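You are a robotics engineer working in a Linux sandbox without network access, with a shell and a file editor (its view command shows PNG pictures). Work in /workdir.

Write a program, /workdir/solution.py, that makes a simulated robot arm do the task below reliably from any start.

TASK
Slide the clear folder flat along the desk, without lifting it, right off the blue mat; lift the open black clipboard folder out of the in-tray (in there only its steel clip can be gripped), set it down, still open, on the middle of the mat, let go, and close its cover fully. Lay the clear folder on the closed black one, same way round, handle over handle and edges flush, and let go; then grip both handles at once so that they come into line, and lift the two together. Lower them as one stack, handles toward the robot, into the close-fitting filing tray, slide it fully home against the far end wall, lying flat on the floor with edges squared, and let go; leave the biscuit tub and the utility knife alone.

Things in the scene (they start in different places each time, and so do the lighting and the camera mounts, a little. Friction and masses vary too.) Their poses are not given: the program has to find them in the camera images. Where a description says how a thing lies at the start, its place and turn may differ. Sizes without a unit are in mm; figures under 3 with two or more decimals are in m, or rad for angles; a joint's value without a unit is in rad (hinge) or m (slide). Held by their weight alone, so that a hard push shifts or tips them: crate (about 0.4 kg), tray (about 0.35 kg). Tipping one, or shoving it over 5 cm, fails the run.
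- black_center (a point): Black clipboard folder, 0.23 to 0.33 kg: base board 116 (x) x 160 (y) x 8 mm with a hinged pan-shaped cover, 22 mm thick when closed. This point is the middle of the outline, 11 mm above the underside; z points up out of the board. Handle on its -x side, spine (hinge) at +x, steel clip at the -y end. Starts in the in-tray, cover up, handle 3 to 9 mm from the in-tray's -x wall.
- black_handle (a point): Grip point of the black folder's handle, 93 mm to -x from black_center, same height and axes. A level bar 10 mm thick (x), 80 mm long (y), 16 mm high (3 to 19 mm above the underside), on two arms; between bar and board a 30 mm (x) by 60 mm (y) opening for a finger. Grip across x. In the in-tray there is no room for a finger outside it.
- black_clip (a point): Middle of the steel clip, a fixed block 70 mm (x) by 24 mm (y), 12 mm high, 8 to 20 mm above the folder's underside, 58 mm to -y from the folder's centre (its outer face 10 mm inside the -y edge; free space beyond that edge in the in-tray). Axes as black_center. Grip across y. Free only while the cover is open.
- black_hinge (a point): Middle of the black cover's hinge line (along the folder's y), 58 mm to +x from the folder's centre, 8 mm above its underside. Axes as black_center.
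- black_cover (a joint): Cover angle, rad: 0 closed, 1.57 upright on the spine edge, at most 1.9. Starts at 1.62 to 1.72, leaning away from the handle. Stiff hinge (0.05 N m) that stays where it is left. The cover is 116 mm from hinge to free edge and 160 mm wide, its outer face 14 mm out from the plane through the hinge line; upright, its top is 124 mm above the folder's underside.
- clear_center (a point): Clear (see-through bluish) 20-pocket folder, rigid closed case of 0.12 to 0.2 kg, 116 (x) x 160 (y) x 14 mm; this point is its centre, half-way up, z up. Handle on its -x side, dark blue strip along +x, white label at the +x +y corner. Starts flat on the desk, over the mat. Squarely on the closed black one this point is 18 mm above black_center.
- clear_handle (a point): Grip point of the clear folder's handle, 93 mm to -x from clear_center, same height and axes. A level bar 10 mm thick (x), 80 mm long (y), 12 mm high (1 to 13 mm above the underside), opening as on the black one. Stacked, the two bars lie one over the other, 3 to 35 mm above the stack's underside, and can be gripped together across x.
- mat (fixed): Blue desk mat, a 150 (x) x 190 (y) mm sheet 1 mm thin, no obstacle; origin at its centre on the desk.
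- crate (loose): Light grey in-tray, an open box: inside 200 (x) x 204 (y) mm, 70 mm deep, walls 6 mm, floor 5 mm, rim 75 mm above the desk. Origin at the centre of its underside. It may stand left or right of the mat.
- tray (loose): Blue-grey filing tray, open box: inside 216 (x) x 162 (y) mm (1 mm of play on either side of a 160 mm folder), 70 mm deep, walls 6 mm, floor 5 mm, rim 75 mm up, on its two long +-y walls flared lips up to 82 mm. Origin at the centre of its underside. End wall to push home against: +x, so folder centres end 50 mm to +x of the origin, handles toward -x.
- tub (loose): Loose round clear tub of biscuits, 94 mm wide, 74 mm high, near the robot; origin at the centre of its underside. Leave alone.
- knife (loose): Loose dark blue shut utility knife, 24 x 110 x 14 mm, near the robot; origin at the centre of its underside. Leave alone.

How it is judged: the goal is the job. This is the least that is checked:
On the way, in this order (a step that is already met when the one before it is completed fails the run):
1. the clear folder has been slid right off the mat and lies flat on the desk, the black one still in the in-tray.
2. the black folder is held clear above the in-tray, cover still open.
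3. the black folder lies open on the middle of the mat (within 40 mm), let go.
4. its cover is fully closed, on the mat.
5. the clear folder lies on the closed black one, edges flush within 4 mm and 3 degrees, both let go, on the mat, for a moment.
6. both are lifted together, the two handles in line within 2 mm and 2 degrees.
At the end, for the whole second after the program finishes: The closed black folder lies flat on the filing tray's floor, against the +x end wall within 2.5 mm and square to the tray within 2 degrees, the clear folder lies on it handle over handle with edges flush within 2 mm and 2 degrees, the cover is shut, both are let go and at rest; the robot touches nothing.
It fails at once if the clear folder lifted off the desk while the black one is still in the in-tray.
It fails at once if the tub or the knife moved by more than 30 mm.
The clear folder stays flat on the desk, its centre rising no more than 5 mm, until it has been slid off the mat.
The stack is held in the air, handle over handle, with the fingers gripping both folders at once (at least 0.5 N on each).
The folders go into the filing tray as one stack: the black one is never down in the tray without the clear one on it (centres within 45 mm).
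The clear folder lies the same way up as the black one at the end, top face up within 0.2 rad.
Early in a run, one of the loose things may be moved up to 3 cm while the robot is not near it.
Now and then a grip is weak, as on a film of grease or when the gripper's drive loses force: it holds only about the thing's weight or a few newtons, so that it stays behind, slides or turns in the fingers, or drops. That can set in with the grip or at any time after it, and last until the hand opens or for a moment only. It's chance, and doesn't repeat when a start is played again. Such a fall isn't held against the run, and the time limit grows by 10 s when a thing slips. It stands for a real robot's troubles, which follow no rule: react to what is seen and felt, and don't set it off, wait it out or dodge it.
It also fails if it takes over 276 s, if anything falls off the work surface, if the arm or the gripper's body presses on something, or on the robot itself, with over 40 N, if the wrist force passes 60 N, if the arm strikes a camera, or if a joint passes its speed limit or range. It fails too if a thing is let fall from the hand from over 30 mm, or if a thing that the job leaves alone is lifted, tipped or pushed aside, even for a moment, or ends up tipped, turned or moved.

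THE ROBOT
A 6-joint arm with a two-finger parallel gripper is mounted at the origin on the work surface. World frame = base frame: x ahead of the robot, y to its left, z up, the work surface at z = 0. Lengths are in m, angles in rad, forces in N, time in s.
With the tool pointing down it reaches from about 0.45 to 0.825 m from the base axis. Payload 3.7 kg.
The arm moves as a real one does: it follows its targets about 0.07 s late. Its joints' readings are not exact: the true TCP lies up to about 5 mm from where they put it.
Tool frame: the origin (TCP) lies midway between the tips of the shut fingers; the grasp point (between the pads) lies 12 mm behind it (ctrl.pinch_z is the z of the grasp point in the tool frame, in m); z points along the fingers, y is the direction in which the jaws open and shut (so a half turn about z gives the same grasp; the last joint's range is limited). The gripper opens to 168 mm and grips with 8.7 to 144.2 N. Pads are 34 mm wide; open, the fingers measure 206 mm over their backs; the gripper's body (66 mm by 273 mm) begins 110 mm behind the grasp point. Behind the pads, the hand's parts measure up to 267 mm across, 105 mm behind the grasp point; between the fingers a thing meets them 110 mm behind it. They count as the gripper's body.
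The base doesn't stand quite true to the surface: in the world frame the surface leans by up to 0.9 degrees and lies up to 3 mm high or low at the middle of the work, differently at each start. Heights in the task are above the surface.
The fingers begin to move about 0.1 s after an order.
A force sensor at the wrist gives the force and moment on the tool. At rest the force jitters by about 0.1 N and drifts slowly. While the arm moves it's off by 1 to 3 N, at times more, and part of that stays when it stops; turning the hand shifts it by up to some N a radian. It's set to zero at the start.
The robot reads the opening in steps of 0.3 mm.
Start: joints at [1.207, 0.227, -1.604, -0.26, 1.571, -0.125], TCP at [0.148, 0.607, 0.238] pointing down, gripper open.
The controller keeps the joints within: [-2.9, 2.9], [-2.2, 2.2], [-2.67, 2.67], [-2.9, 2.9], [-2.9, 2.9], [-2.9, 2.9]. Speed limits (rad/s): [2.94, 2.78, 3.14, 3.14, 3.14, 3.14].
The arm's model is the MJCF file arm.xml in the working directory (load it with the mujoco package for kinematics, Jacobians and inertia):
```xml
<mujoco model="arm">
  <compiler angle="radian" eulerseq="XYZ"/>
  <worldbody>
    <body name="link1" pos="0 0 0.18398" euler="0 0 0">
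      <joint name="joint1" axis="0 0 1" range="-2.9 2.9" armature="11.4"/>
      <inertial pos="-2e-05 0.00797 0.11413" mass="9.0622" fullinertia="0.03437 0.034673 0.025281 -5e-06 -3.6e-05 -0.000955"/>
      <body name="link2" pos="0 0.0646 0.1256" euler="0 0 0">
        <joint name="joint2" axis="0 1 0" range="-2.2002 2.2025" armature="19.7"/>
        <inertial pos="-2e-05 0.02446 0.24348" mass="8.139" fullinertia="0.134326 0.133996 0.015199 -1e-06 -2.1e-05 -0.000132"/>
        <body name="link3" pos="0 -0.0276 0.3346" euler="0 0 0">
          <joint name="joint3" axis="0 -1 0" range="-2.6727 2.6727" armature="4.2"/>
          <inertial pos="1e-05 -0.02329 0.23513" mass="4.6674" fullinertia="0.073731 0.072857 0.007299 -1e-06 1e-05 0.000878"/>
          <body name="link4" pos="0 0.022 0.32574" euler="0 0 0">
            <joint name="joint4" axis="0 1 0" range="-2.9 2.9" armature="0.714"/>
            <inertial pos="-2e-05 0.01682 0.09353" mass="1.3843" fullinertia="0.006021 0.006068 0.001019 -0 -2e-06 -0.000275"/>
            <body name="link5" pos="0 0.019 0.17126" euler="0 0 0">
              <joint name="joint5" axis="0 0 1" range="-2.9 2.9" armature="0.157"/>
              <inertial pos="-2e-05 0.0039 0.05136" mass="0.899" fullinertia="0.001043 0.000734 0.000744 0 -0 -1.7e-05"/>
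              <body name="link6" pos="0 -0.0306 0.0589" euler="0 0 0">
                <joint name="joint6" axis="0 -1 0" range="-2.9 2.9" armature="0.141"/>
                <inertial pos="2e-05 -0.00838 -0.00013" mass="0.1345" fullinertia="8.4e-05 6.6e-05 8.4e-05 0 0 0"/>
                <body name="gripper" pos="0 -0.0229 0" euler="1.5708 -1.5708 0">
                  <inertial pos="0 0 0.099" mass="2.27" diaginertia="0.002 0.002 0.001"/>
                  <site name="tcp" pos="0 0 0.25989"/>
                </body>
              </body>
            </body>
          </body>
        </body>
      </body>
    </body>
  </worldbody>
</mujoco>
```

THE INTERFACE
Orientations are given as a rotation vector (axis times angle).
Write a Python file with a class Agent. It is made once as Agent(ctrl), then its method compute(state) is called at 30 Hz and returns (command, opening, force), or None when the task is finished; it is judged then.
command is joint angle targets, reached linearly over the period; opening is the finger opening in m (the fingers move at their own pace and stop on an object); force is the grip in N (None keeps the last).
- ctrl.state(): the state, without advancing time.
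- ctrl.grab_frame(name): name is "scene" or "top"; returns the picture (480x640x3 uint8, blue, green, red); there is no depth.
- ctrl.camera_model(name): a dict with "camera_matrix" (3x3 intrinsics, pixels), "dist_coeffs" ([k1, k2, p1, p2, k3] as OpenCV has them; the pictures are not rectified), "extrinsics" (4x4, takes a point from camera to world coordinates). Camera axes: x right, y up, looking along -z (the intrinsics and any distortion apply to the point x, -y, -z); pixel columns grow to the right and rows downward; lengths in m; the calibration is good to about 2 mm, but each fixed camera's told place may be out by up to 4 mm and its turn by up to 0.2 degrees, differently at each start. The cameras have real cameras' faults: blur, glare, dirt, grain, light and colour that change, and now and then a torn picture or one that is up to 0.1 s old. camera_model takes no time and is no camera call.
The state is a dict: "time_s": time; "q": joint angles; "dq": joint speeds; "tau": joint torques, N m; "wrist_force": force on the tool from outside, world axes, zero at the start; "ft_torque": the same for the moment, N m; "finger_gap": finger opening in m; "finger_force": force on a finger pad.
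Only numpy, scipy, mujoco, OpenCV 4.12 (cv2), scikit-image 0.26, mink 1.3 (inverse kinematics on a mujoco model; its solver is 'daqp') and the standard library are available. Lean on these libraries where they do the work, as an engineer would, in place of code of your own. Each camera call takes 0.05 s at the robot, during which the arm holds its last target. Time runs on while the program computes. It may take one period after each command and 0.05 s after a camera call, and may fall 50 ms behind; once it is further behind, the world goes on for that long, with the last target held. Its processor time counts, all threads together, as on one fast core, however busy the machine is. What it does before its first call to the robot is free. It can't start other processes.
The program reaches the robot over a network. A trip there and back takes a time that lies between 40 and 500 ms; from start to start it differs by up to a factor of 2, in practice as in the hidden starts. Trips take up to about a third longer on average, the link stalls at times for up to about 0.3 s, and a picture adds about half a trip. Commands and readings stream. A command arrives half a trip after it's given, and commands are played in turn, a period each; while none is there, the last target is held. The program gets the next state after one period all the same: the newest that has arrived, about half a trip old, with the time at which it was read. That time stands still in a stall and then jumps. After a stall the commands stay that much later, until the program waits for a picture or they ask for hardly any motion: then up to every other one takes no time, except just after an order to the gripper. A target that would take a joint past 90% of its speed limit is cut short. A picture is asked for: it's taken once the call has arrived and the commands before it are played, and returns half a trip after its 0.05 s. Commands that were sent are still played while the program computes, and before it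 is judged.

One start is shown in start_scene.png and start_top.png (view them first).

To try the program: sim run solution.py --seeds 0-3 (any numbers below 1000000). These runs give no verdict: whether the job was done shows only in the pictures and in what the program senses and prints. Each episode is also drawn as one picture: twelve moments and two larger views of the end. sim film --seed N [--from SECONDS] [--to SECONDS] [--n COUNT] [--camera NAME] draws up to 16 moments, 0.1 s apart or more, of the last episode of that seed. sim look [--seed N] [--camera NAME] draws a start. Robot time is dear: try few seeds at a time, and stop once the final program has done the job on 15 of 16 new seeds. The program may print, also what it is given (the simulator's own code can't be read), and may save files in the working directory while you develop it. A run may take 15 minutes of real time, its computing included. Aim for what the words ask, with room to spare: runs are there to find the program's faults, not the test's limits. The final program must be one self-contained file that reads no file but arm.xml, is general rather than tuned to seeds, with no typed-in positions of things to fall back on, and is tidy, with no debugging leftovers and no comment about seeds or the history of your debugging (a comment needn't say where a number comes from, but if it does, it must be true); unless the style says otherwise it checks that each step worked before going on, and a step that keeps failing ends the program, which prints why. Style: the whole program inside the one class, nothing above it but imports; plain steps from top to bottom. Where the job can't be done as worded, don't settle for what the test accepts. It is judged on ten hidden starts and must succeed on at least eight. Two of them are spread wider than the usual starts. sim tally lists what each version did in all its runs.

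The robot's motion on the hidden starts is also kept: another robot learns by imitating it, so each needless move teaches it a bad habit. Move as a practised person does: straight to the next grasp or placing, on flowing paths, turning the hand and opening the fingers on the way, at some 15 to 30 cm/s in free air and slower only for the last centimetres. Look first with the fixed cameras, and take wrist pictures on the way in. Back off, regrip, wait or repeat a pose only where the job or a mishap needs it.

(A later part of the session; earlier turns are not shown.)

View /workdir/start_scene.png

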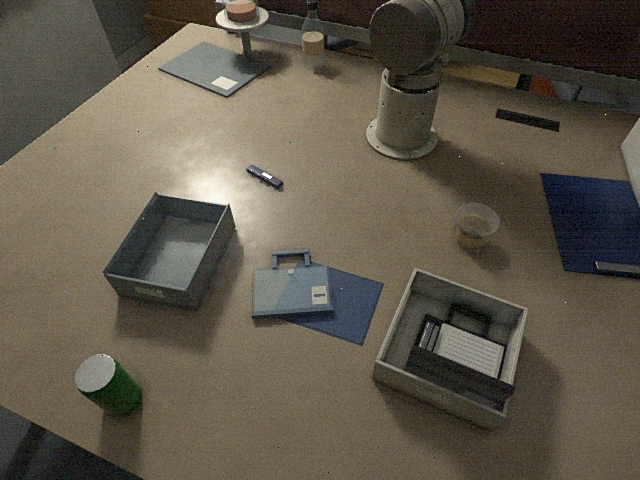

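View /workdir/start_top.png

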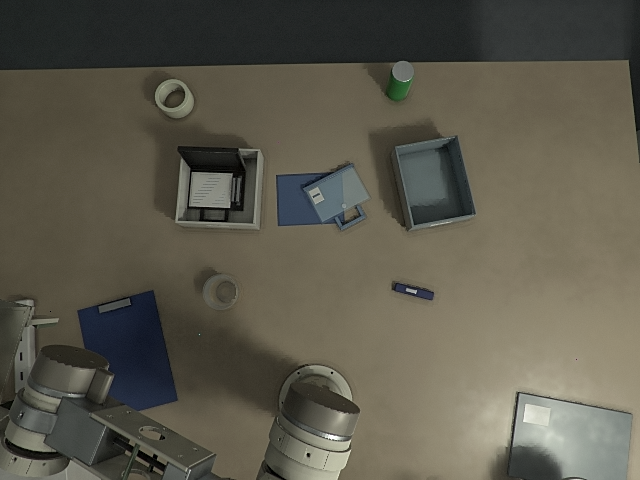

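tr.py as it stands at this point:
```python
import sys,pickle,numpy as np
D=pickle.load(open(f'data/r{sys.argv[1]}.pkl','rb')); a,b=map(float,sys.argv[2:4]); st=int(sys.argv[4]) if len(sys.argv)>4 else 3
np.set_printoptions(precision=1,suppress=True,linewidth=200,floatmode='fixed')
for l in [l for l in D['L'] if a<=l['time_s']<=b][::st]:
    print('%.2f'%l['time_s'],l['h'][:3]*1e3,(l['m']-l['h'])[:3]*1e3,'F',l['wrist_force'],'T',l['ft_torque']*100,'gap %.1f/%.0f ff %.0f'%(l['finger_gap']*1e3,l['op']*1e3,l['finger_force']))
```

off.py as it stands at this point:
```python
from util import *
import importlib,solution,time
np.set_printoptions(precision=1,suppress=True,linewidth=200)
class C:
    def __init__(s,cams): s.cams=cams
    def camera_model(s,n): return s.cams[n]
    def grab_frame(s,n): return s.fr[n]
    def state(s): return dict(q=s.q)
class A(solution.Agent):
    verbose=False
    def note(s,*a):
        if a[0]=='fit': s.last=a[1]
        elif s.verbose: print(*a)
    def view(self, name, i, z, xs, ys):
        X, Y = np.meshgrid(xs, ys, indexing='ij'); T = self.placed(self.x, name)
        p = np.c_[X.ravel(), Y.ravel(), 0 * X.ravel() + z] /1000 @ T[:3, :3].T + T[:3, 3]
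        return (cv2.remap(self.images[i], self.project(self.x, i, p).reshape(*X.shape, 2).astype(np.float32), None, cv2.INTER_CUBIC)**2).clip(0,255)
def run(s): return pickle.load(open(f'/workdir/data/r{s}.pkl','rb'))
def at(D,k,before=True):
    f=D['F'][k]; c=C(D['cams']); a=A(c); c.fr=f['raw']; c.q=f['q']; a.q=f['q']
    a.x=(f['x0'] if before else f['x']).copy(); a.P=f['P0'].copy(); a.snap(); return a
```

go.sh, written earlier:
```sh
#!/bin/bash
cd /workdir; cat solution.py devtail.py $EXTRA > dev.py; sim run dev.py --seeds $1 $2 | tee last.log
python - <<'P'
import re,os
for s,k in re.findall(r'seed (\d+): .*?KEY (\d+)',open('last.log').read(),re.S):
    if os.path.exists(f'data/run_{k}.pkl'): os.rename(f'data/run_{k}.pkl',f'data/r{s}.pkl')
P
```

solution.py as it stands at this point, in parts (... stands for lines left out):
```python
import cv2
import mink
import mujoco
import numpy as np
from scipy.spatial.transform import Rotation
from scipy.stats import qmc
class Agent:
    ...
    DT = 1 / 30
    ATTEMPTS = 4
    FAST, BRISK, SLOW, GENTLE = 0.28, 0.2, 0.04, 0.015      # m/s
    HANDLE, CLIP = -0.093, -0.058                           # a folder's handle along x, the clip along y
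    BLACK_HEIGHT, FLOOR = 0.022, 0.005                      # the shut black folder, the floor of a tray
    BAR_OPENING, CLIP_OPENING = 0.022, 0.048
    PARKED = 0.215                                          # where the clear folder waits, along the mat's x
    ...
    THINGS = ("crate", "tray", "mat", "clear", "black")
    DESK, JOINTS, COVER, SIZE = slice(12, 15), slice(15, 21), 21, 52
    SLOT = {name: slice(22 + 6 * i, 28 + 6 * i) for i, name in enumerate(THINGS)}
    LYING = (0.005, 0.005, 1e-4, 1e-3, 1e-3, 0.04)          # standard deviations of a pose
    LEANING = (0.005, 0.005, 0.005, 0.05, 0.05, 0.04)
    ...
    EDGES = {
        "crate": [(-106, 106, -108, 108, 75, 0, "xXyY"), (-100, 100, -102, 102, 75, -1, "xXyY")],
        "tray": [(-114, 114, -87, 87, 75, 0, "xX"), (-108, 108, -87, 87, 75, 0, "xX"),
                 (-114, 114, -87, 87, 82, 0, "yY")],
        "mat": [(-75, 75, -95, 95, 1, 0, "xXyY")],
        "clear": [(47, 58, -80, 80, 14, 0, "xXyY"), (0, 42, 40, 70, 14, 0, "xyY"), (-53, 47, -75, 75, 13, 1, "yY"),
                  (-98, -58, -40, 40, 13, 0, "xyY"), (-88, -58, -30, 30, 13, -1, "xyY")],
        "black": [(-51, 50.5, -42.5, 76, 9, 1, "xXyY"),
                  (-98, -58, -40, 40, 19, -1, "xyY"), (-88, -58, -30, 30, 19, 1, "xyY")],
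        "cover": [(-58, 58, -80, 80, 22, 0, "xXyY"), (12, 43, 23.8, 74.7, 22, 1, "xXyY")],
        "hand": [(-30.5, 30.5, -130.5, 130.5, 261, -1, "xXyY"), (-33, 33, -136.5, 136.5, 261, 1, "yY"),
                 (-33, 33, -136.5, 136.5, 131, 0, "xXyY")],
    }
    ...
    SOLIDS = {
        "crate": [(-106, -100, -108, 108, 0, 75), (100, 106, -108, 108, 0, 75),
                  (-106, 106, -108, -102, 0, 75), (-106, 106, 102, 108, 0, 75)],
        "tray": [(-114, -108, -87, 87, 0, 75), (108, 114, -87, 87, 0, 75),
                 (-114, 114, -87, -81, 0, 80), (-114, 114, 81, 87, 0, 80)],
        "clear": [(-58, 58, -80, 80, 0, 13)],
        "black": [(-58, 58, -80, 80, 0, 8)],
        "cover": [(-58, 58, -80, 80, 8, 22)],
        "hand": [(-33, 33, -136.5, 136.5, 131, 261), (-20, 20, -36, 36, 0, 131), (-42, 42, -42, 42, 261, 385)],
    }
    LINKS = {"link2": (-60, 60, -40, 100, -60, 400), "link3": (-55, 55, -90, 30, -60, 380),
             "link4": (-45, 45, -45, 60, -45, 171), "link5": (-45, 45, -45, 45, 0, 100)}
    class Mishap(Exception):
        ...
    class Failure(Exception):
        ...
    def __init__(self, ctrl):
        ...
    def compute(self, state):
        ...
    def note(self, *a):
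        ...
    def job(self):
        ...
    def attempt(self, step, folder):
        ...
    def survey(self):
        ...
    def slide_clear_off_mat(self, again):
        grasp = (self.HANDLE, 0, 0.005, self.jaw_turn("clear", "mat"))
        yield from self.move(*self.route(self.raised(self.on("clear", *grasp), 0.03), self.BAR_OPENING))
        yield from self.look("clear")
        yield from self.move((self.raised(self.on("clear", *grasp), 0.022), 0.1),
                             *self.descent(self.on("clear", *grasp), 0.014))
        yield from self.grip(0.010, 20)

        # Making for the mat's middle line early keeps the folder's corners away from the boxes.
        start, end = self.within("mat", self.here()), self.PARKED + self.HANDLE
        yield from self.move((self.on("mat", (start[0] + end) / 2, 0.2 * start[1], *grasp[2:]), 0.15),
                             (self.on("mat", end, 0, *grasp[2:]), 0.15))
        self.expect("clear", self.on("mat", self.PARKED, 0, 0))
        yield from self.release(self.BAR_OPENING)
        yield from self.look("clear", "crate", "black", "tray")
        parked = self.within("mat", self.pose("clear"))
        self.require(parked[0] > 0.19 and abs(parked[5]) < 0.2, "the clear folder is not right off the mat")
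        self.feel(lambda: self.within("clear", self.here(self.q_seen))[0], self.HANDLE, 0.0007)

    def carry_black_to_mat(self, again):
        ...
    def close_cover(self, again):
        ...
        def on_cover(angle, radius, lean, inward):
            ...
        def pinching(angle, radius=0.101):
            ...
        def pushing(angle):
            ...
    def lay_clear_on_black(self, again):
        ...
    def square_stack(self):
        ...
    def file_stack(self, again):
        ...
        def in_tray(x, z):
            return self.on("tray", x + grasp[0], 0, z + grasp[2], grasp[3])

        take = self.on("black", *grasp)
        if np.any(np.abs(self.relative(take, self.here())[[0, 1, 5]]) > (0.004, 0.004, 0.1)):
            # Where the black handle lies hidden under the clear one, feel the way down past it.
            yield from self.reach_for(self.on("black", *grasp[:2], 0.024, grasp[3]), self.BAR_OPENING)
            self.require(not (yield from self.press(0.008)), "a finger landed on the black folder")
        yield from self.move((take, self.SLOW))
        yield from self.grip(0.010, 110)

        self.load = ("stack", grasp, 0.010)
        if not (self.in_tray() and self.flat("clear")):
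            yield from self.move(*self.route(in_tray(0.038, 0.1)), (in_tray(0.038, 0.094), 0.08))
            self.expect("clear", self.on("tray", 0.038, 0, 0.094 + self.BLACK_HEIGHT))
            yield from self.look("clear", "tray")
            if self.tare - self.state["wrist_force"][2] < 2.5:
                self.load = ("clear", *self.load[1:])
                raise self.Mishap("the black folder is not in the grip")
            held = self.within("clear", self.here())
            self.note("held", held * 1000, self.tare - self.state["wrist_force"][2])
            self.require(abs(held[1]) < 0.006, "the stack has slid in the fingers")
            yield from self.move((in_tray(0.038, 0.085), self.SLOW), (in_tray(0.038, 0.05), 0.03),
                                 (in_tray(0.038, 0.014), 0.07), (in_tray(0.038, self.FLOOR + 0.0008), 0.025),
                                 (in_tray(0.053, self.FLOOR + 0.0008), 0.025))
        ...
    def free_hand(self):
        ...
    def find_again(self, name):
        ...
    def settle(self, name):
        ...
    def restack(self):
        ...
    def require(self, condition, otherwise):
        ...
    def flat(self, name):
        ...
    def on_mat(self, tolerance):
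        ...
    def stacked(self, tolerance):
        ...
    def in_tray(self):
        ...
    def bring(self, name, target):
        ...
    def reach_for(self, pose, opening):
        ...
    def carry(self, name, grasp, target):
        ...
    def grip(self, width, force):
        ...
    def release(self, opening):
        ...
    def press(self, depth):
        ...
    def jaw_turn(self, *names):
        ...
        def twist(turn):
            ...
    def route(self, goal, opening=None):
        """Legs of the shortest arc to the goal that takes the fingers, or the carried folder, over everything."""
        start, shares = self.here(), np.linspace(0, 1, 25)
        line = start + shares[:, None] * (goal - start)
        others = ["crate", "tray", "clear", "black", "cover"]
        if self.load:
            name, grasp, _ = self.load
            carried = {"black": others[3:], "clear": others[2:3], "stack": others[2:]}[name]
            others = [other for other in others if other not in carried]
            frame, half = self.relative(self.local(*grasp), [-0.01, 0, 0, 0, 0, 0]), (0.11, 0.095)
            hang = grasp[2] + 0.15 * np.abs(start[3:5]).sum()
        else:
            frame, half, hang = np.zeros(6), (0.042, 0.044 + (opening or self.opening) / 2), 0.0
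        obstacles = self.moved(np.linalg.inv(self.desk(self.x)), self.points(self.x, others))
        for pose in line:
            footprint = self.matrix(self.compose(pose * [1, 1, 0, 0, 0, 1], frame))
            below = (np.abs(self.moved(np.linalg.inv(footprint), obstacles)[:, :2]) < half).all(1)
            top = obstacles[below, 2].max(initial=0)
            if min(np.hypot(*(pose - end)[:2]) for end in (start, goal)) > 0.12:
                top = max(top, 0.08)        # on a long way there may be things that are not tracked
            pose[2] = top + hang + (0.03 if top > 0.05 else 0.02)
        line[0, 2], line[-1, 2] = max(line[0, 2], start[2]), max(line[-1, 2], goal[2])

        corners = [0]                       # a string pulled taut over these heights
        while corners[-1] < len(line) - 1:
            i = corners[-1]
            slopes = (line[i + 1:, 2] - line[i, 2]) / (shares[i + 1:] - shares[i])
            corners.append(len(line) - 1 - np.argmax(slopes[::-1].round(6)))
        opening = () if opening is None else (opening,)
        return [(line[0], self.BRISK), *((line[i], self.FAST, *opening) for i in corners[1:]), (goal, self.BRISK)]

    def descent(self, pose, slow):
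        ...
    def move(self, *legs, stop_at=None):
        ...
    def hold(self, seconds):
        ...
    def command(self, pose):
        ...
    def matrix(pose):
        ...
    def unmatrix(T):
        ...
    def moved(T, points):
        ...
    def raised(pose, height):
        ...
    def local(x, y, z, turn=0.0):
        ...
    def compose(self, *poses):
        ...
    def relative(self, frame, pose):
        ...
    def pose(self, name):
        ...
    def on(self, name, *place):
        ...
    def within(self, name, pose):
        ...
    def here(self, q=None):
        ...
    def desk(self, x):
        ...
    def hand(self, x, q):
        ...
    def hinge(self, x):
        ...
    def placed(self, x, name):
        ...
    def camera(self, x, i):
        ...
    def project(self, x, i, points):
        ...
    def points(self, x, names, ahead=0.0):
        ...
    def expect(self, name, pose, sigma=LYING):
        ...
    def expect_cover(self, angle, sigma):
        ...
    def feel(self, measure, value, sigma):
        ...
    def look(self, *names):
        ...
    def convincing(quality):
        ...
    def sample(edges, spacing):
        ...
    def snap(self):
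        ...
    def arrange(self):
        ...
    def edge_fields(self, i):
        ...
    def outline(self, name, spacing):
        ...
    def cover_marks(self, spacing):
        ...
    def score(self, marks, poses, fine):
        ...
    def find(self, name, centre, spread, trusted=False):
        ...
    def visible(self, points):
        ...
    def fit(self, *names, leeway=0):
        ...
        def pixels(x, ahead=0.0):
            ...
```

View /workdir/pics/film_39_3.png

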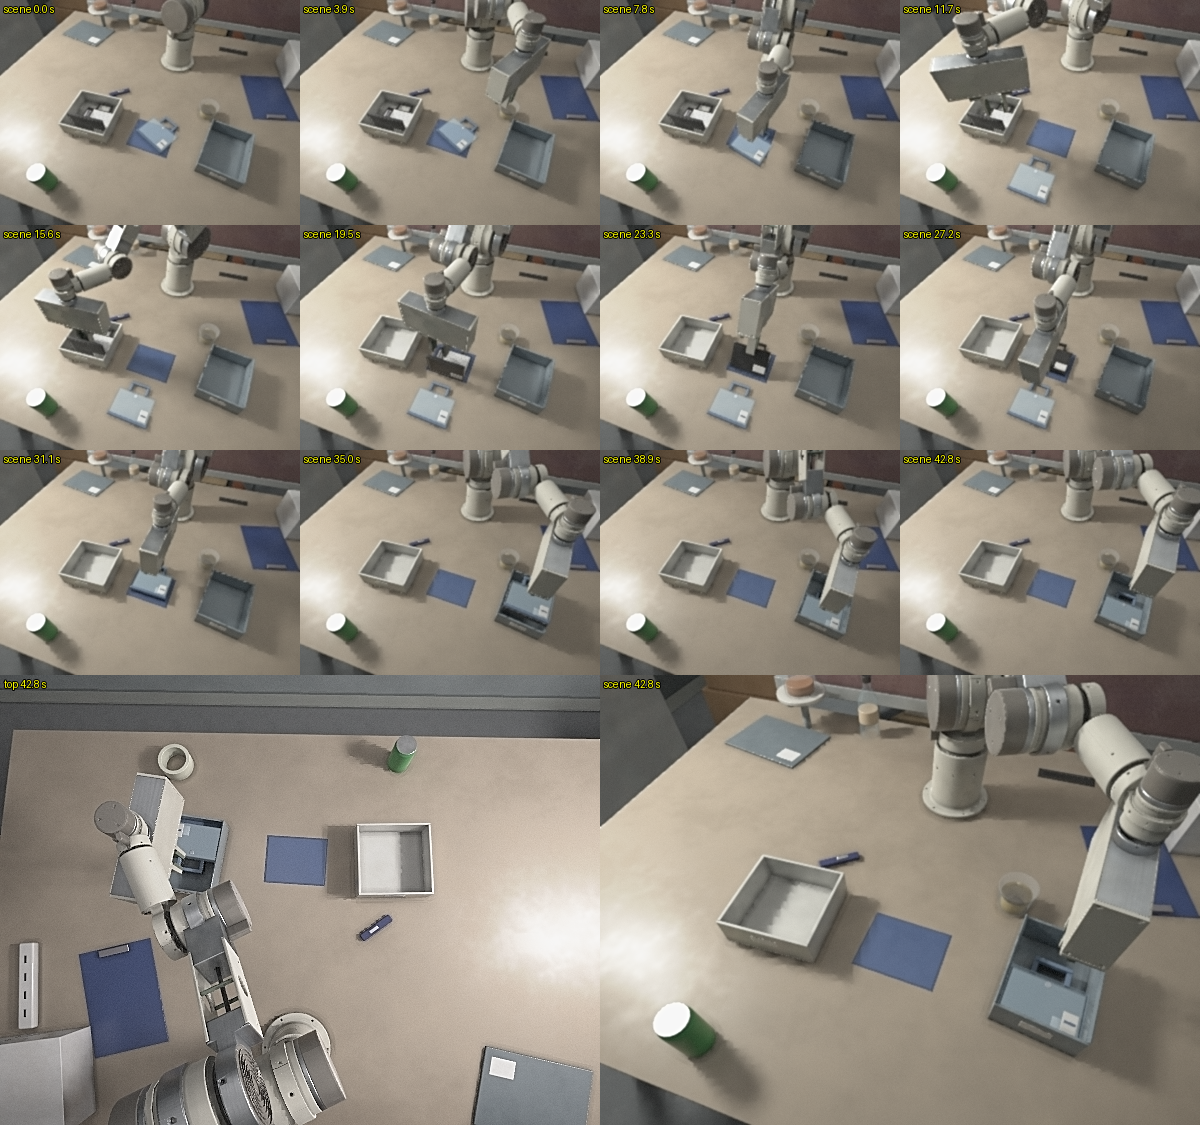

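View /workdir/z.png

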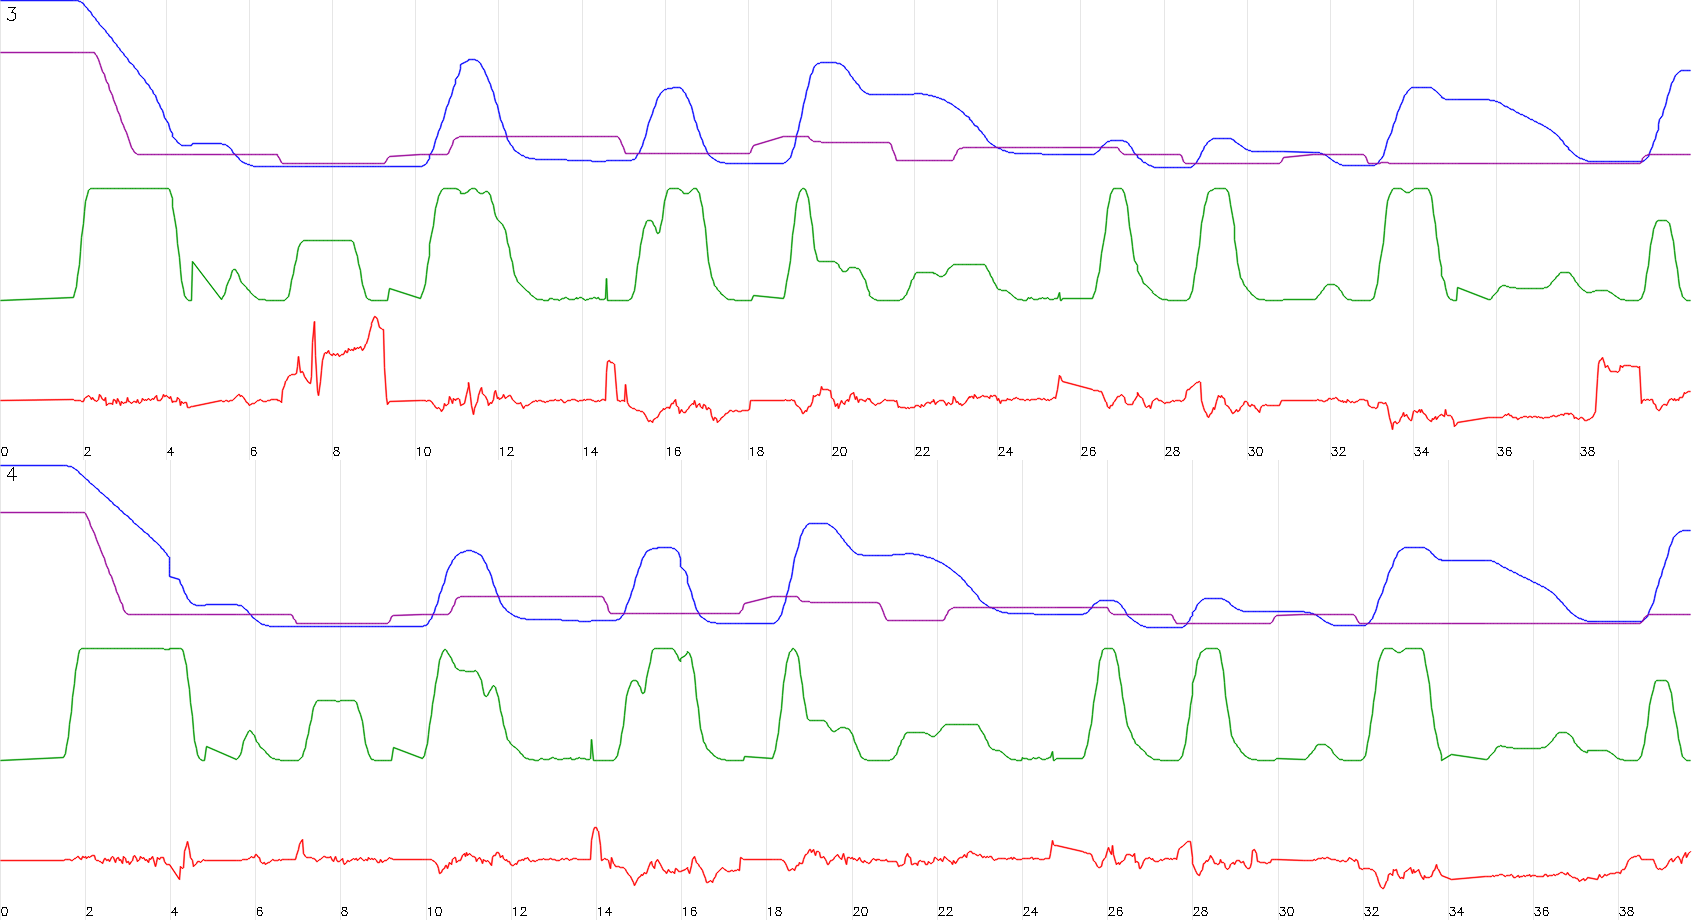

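```bash
cd /workdir; python - <<'E'
s=open('solution.py').read()
s=s.replace('yield from self.grip(0.010, 20)','yield from self.grip(0.010, 10)').replace('self.FLOOR + 0.0008','self.FLOOR + 0.0012')
s=s.replace('(0.03 if top > 0.05 else 0.02)','(0.02 if top < 0.05 else 0.038 if self.load else 0.03)')
open('solution.py','w').write(s)
E
cat > mkinj.py <<'E'
import re,sys
t=open('cap.log').read(); K=dict(re.findall(r'seed (\d+):.*?KEY (\d+)',t,re.S)+[('0','78485'),('1','73843')])
m={K[a.split(':')[0]]:a.split(':')[1] for a in sys.argv[1:]}
open('inj.py','w').write('''
_B2=Agent
class Agent(_B2):
    TMAX=150
    def compute(s,st):
        o=super().compute(st)
        if o is None: return o
        sc=%r.get(s.key); h=s.here(); n=s.load and s.load[0]
        if not hasattr(s,'inj') and n:
            fr=lambda a,b:(h[1]-s.pose(a)[1]+(.058 if n=='black' else 0))/(s.pose(b)[1]-s.pose(a)[1])
            hit={'A':lambda:n=='black' and h[2]>.07,'B':lambda:n=='black' and fr('crate','mat')>.35,'C':lambda:n=='black' and fr('crate','mat')>.8,
                 'D':lambda:n=='clear' and h[0]<s.pose('mat')[0]+.03,'E':lambda:n=='stack' and h[2]>.06,'F':lambda:n=='stack' and fr('mat','tray')>.6,
                 'G':lambda:n=='stack' and fr('mat','tray')>.98 and h[2]<.101,'H':lambda:n=='stack','I':lambda:n=='stack' and fr('mat','tray')>.98 and h[2]<.06}[sc[0]]()
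            if hit: s.inj=1; s.it=st['time_s']; print('%%.1f INJECT'%%s.it,sc,h*1000)
        if getattr(s,'inj',0)==1:
            if o[1]>0: s.inj=2
            elif sc[-1]=='o' and st['time_s']-s.it<.35: return o[0],s.load[2]+.004 if s.load else 0,8.7
            else: return o[0],o[1],8.7
        return o
'''%m)
E
python mkinj.py 9:Bo 10:Fo 11:G 12:Do; EXTRA=inj.py ./go.sh 9-12 | grep -v "fit#\|grip 0\|feel\|contact" | cut -c1-200
```

```text
seed 9: ran (53.19 s, 2.77 s of it while the program computed)
  peaks (forces smoothed over 0.04 s; joint_speed as a share of its limit): {'wrist_N': 16.83, 'joint_speed': 0.59}
  printed:
    KEY 26763
    16.1 INJECT Bo [ 543.  -253.4  125.9   -0.     0.1   50.8]
    carry black to mat: it slipped from the fingers
    20.9 try black 0.26833156422912247 0.21656050955414013 [ 527.5 -329.1    5.     0.     0.    96.6]
    20.9 try black 0.5193062549314376 0.7891891891891892 [ 557.4 -106.7   -0.    -0.2    0.1  243.9]
    46.2 held [ -93.3    2.6  -15.7   -0.5   -0.6 1571.5] 3.6012220391912972
    51.7 end [50.1 -2.2 27.  -0.1 -0.1  0.8]
seed 10: ran (103.77 s, 6.11 s of it while the program computed)
  peaks (forces smoothed over 0.04 s; joint_speed as a share of its limit): {'wrist_N': 21.49, 'joint_speed': 0.61}
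  printed:
    KEY 04426
    lay clear on black: it slipped from the fingers
    33.0 try clear 0.821910359197679 0.8051948051948052 [765.2   4.6  -0.   -0.   -0.  -85. ]
    lay clear on black: it slipped from the fingers
    40.6 try clear 0.8083746476611202 0.8116883116883117 [748.6   5.9   0.   -0.   -0.  -90.9]
    57.4 INJECT Fo [ 449.3 -189.   126.     0.2    0.2 1625.1]
    file stack: it slipped from the fingers
    67.7 try clear 0.23951207936815505 0.22077922077922077 [570.7  29.8  22.    0.    0.  -70.8]
    67.7 try clear 0.47516794730171885 0.5454545454545454 [ 549.5 -131.7    5.    -0.    -0.    -0.3]
    67.7 try clear 0.8518688631526288 0.76 [ 528.  -306.4   46.7  544.1    2.7  -45.6]
    67.7 try clear 0.4452558487793523 0.4897959183673469 [ 535.3 -323.2    7.1  143.3  -74.4 -158.9]
    80.5 try black 0.2763359494767601 0.22560975609756098 [ 580.9   33.1   -5.    -1.5   54.2 -142.4]
    80.5 try black 0.7896146043843988 0.8048780487804879 [ 539.3 -134.9   -0.     0.1   -0.1  -15.6]
    96.7 held [ -94.6   -1.4  -16.8    1.    -0.6 1575.6] 3.9069297492373067
    102.2 end [49.5  0.3 27.   0.2 -0.1 -8.2]
seed 11: ran (42.48 s, 2.12 s of it while the program computed)
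  peaks (forces smoothed over 0.04 s; joint_speed as a share of its limit): {'wrist_N': 18.85, 'joint_speed': 0.61}
  printed:
    KEY 25117
    35.5 held [  -93.9    -0.1   -15.9    -0.2    -0.  -1565. ] 4.172976227827005
    41.0 end [50.1 -1.  27.   0.2  0.  -7.6]
seed 12: stopped at 39.14 s: the force at the wrist passed 60 N (39.14 s, 4.23 s of it while the program computed)
  peaks (forces smoothed over 0.04 s; joint_speed as a share of its limit): {'wrist_N': 60.77, 'joint_speed': 0.61}
  printed:
    KEY 03982
    30.0 INJECT Do [  577.1    -4.5    45.2     0.     -0.1 -1577. ]
    lay clear on black: it slipped from the fingers
    34.6 try clear 0.13241822525283486 0.14285714285714285 [798.7 -46.1  -0.   -0.   -0.    3.9]
    34.6 try clear 0.7890726131831847 0.6636363636363637 [655.5  -6.6   5.    0.    0.    2. ]
    34.6 try clear 0.4740577023943273 0.5 [546.1  -4.9  12.1  -9.1 -88.5  -3.1]
    34.6 try clear 0.4801685991253266 0.58 [546.6  -0.9  11.9 -31.7 -78.5  31.3]
seed 9 drawn, picture: /workdir/pics/film_43_9.png
seed 10 drawn, picture: /workdir/pics/film_43_10.png
seed 11 drawn, picture: /workdir/pics/film_43_11.png
seed 12 drawn, picture: /workdir/pics/film_43_12.png
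4 run
```

```bash
cd /workdir; grep -A28 "^seed 10" last.log | cut -c1-150 | tail -16; python tr.py 10 27.6 29.8 2; python tr.py 10 35.6 37.6 2; python - <<'E'
from off import *
D=run(12); f=D['F'][-1]
cv2.imwrite('z.png',np.hstack([cv2.resize(f['raw']['top'][100:260,230:390],None,fx=4,fy=4,interpolation=cv2.INTER_CUBIC),cv2.resize(f['raw']['scene'][230:390,220:380],None,fx=4,fy=4,interpolation=cv2.INTER_CUBIC)]))
E
```

View /workdir/z.png

View /workdir/pics/film_43_10.png

```text
    28.4 grip 0.009324 69.99611236642522
    lay clear on black: it slipped from the fingers
    33.0 fit#11 crate 0.88 [-0.4  0.7 -1.3] tray 0.93 [-0.1  0.  -1. ] dhand [-0. -0. -0.] cover 0.000
    33.0 fit#12 clear 0.85 [-0.5 -0.7 -4.1] dhand [-0.  0. -0.] cover 0.000
    33.0 fit#13 clear 0.85 [ 0.  -0.  -0.2] dhand [-0.  0.  0.] cover 0.000
    33.0 fit#14 clear 0.81 [1.2 0.6 0.1] dhand [ 0. -0.  0.] cover 0.000
    33.0 try clear 0.821910359197679 0.8051948051948052 [765.2   4.6  -0.   -0.   -0.  -85. ]
    36.0 grip 0.009065 70.00374198280085
    lay clear on black: it slipped from the fingers
    40.6 fit#16 crate 0.87 [-0.3  0.2  2.2] tray 0.92 [-0.2  0.  -0.7] dhand [-0. -0. -0.] cover 0.000
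    40.6 fit#17 clear 0.84 [-0.4 -0.6 -4.7] dhand [-0.  0. -0.] cover 0.000
--
seed 10 drawn, picture: /workdir/pics/film_43_10.png
seed 11 drawn, picture: /workdir/pics/film_43_11.png
seed 12 drawn, picture: /workdir/pics/film_43_12.png
4 run
27.60 [685.5  11.2   4.1] [-0.9  0.1 10.0] F [-0.2 -0.0 -1.4] T [ 0.9 -1.3 -0.9] gap 22.0/22 ff 0
27.66 [685.5  11.2   3.4] [-0.2  0.0  9.1] F [-0.2 -0.4 -0.1] T [ 0.4 -2.4 -0.9] gap 22.0/22 ff 0
27.73 [685.5  11.2   3.1] [ 0.6 -0.0  8.2] F [-0.2 -0.5  0.4] T [ 0.7 -2.0 -1.2] gap 22.0/22 ff 0
27.80 [685.5  11.2   3.0] [ 0.9 -0.1  6.5] F [ 0.0 -0.0  0.6] T [ 0.2 -3.0 -0.8] gap 22.0/22 ff 0
27.87 [685.5  11.2   3.0] [ 0.7 -0.1  4.3] F [-0.0 -0.3 -0.0] T [ 1.0 -1.9 -1.0] gap 22.0/22 ff 0
27.93 [685.5  11.2   3.0] [ 0.3 -0.0  2.3] F [ 0.1 -0.2 -0.7] T [ 0.6 -0.6 -0.6] gap 22.0/0 ff 0
27.99 [685.5  11.2   3.0] [ 0.1 -0.0  1.1] F [-0.0 -0.1 -0.3] T [ 1.4 -0.1 -0.5] gap 22.0/0 ff 0
28.07 [685.5  11.2   3.0] [-0.0 -0.0  0.4] F [-0.1 -0.2 -0.3] T [ 0.7 -1.4 -0.3] gap 22.0/0 ff 0
28.13 [685.5  11.2   3.0] [ 0.0 -0.0  0.2] F [-0.1 -0.3 -0.1] T [ 0.4 -1.4 -0.7] gap 22.0/0 ff 0
28.20 [685.5  11.2   3.0] [ 0.1 -0.0  0.3] F [-0.1 -0.2 -0.0] T [ 0.8 -1.8 -1.0] gap 21.5/0 ff 0
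28.27 [685.5  11.2   3.0] [ 0.1 -0.0  0.3] F [-0.0 -0.2 -0.0] T [ 0.1 -1.7 -0.4] gap 14.5/0 ff 0
28.32 [685.5  11.2   3.0] [ 0.1 -0.0  0.3] F [ 0.1 -0.5 -0.4] T [ 2.3  1.7 -2.7] gap 9.3/0 ff 70
28.40 [685.5  11.2   3.0] [ 0.1 -0.0  0.2] F [-0.1 -0.3 -0.6] T [-4.3  1.8 -3.0] gap 9.3/0 ff 70
28.45 [685.5  11.2   3.6] [ 0.1 -0.0 -0.3] F [-0.7 -0.5  0.9] T [-1.9 19.4 -3.0] gap 9.3/0 ff 70
28.53 [685.2  11.3   5.7] [ 0.3 -0.1 -2.5] F [ 0.2 -0.0  0.9] T [ 5.0 -6.9  1.4] gap 9.8/0 ff 17
28.60 [683.7  11.4  10.3] [ 1.9 -0.2 -7.1] F [-0.2 -0.3  1.3] T [3.8 7.7 2.5] gap 9.8/0 ff 12
28.66 [679.2  11.8  17.1] [  6.3  -0.6 -14.0] F [-0.2 -0.2  1.2] T [3.6 3.8 1.7] gap 9.8/0 ff 12
28.73 [670.8  12.5  25.3] [ 14.6  -1.2 -22.1] F [ 0.6 -0.2 -1.2] T [  1.2 -13.1  -0.2] gap 9.8/0 ff 12
28.79 [658.2  13.5  33.2] [ 26.0  -2.2 -29.0] F [ 1.1 -0.4 -2.7] T [ -1.1 -16.9  -1.4] gap 9.8/0 ff 12
28.86 [642.4  14.9  39.1] [ 39.3  -3.2 -31.4] F [ 1.9 -0.8 -2.8] T [ -1.1 -23.2  -0.8] gap 9.8/0 ff 12
28.93 [624.8  16.4  42.7] [ 52.1  -4.2 -28.3] F [ 2.6 -0.7 -1.7] T [ -2.7 -37.4  -1.9] gap 9.6/0 ff 12
28.99 [607.5  17.8  44.5] [ 61.1  -4.7 -21.2] F [ 3.3 -0.4  0.8] T [ -2.4 -35.6  -0.4] gap 4.4/0 ff 0
29.06 [593.7  19.0  45.0] [ 62.4  -4.6 -13.0] F [ 2.3 -0.7 -1.1] T [  0.5 -21.3  -1.6] gap 1.0/0 ff 0
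29.13 [583.5  19.8  45.2] [55.2 -3.8 -4.9] F [ 2.1 -0.3  0.5] T [  0.4 -12.6  -1.0] gap 0.5/0 ff 0
29.20 [577.0  20.4  45.3] [44.4 -2.8 -0.3] F [-1.1 -0.0  1.2] T [ 1.5  3.4 -1.4] gap 0.5/0 ff 0
29.27 [574.2  20.6  45.3] [30.4 -1.6  1.9] F [-2.5  0.2  0.3] T [ 3.1 22.0 -0.9] gap 0.5/0 ff 0
29.33 [574.2  20.6  45.3] [17.1 -0.5  2.8] F [-2.8  0.3  0.1] T [ 3.2 24.2 -0.4] gap 0.5/0 ff 0
29.39 [574.2  20.6  45.3] [8.7 0.2 2.8] F [-1.7 -0.0 -0.1] T [ 2.9 23.3 -0.8] gap 0.5/0 ff 0
29.46 [574.2  20.6  45.3] [2.5 0.7 2.5] F [-1.6  0.1 -0.4] T [ 4.9 25.1 -0.6] gap 0.5/0 ff 0
29.53 [574.2  20.6  45.3] [0.2 0.8 2.1] F [-0.9 -0.1 -0.3] T [ 3.7 13.4 -0.4] gap 0.5/0 ff 0
29.60 [574.2  20.6  45.3] [0.1 0.6 1.2] F [ 0.1 -0.5  0.4] T [ 1.4 -3.6 -1.0] gap 0.5/0 ff 0
29.66 [574.2  20.6  45.3] [-0.3  0.4 -0.1] F [-0.3 -0.2 -0.5] T [ 0.3 -2.1 -0.4] gap 0.5/0 ff 0
29.73 [574.2  20.6  45.3] [-0.6  0.2 -1.1] F [-0.1 -0.4 -0.6] T [ 0.7 -0.7 -1.0] gap 0.5/0 ff 0
29.79 [574.2  20.6  45.3] [-0.7  0.2 -1.3] F [-0.3 -0.4 -0.3] T [ 0.3 -1.7 -1.1] gap 0.5/22 ff 0
35.63 [672.6  12.5   3.0] [0.1 0.0 0.4] F [ 0.0 -0.4 -0.1] T [ 1.1 -1.0 -1.0] gap 22.0/0 ff 0
35.70 [672.6  12.5   3.0] [0.1 0.1 0.3] F [ 0.0 -0.4 -0.0] T [ 0.8 -1.2 -0.4] gap 22.0/0 ff 0
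35.77 [672.6  12.5   3.0] [0.2 0.1 0.3] F [ 0.1 -0.3  0.0] T [ 0.5 -1.4 -1.0] gap 22.0/0 ff 0
35.83 [672.6  12.5   3.0] [0.2 0.1 0.3] F [ 0.0 -0.3  0.0] T [ 0.4 -1.3 -0.9] gap 22.0/0 ff 0
35.90 [672.6  12.5   3.0] [0.2 0.1 0.3] F [ 0.1 -0.4  0.1] T [ 0.7 -1.9 -1.0] gap 17.6/0 ff 0
35.97 [672.6  12.5   3.0] [0.2 0.1 0.3] F [-0.0  1.5 -1.0] T [ 21.0  11.3 -15.6] gap 9.6/0 ff 71
36.03 [672.6  12.5   3.0] [0.2 0.1 0.3] F [-0.0 -0.7  0.9] T [-10.1   2.1  -3.4] gap 9.1/0 ff 70
36.09 [672.6  12.5   3.6] [ 0.2  0.1 -0.3] F [-0.6 -0.7  1.7] T [-8.1 16.5 -3.9] gap 9.1/0 ff 70
36.15 [672.3  12.5   5.8] [ 0.4  0.1 -2.5] F [ 0.2 -0.6  0.1] T [-3.2 -1.7  0.5] gap 9.3/0 ff 46
36.23 [670.9  12.6  10.5] [ 1.9 -0.0 -7.2] F [-1.1 -0.4  2.9] T [-0.2 31.6  0.0] gap 9.6/0 ff 32
36.29 [666.7  13.0  17.8] [  6.0  -0.3 -14.6] F [-1.2 -0.4  3.0] T [-0.2 32.5  0.1] gap 9.6/0 ff 31
36.36 [658.6  13.6  26.5] [ 13.8  -1.0 -23.2] F [ 0.9 -0.3 -1.1] T [ -0.9 -15.8  -1.2] gap 9.6/0 ff 31
36.43 [646.4  14.7  34.6] [ 24.3  -1.8 -29.9] F [ 1.5 -0.8 -3.3] T [ -0.6 -14.4  -1.3] gap 9.6/0 ff 31
36.50 [630.8  16.0  40.4] [ 36.8  -2.8 -31.3] F [ 1.0 -0.2 -4.0] T [ -1.0 -16.1  -1.8] gap 9.6/0 ff 31
36.57 [613.3  17.4  43.6] [ 49.0  -3.7 -26.6] F [ 2.7  0.0 -2.2] T [ -1.6 -34.5  -0.8] gap 9.3/0 ff 31
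36.63 [596.0  18.9  44.9] [ 57.7  -4.4 -18.2] F [ 3.8 -1.1  1.0] T [ -0.8 -36.5  -1.1] gap 5.2/0 ff 0
36.70 [582.1  20.1  45.2] [58.7 -4.5 -9.5] F [ 2.4 -0.8  1.4] T [ -0.5 -18.7  -0.0] gap 1.3/0 ff 0
36.77 [571.9  20.9  45.3] [53.3 -4.0 -2.9] F [ 1.6 -1.4  1.8] T [  0.2 -12.3  -0.5] gap 0.5/0 ff 0
36.83 [565.4  21.5  45.3] [44.5 -3.3  0.5] F [-0.3 -0.6  1.0] T [ 1.7  2.9 -0.4] gap 0.5/0 ff 0
36.90 [562.6  21.7  45.3] [28.5 -1.9  2.1] F [-2.5  0.2  0.1] T [ 3.1 23.1 -0.7] gap 0.5/0 ff 0
36.95 [562.6  21.7  45.3] [18.4 -1.0  2.4] F [-2.5 -0.1  0.6] T [ 4.1 25.8 -0.6] gap 0.5/0 ff 0
37.03 [562.6  21.7  45.3] [6.5 0.0 2.4] F [-1.4 -1.0 -0.2] T [ 3.1 23.0  0.3] gap 0.5/0 ff 0
37.10 [562.6  21.7  45.3] [1.3 0.5 2.1] F [-1.8 -0.5  0.0] T [ 3.4 24.8 -0.1] gap 0.5/0 ff 0
37.17 [562.6  21.7  45.3] [0.1 0.5 1.9] F [-1.0 -0.2 -0.2] T [ 2.9 10.0 -1.3] gap 0.5/0 ff 0
37.23 [562.6  21.7  45.3] [0.0 0.4 1.1] F [ 0.2 -0.1  0.7] T [ 1.7 -3.7 -0.9] gap 0.5/0 ff 0
37.29 [562.6  21.7  45.3] [-0.4  0.3 -0.3] F [-0.3 -0.3  0.2] T [ 0.9 -1.3 -0.9] gap 0.5/0 ff 0
37.37 [562.6  21.7  45.3] [-0.7  0.2 -1.2] F [-0.1 -0.2 -0.2] T [ 0.5 -1.0 -0.6] gap 0.5/0 ff 0
37.42 [562.6  21.7  45.3] [-0.7  0.1 -1.3] F [-0.0 -0.3 -0.0] T [ 0.6 -1.3 -0.8] gap 0.5/22 ff 0
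37.49 [562.6  21.7  45.3] [-0.6  0.1 -1.2] F [ 0.1 -0.3  0.2] T [ 0.3 -2.5 -0.8] gap 0.5/22 ff 0
37.57 [562.6  21.7  45.3] [-0.5  0.1 -1.1] F [-0.1 -0.2  0.1] T [ 1.0 -2.2 -0.9] gap 0.5/22 ff 0
```

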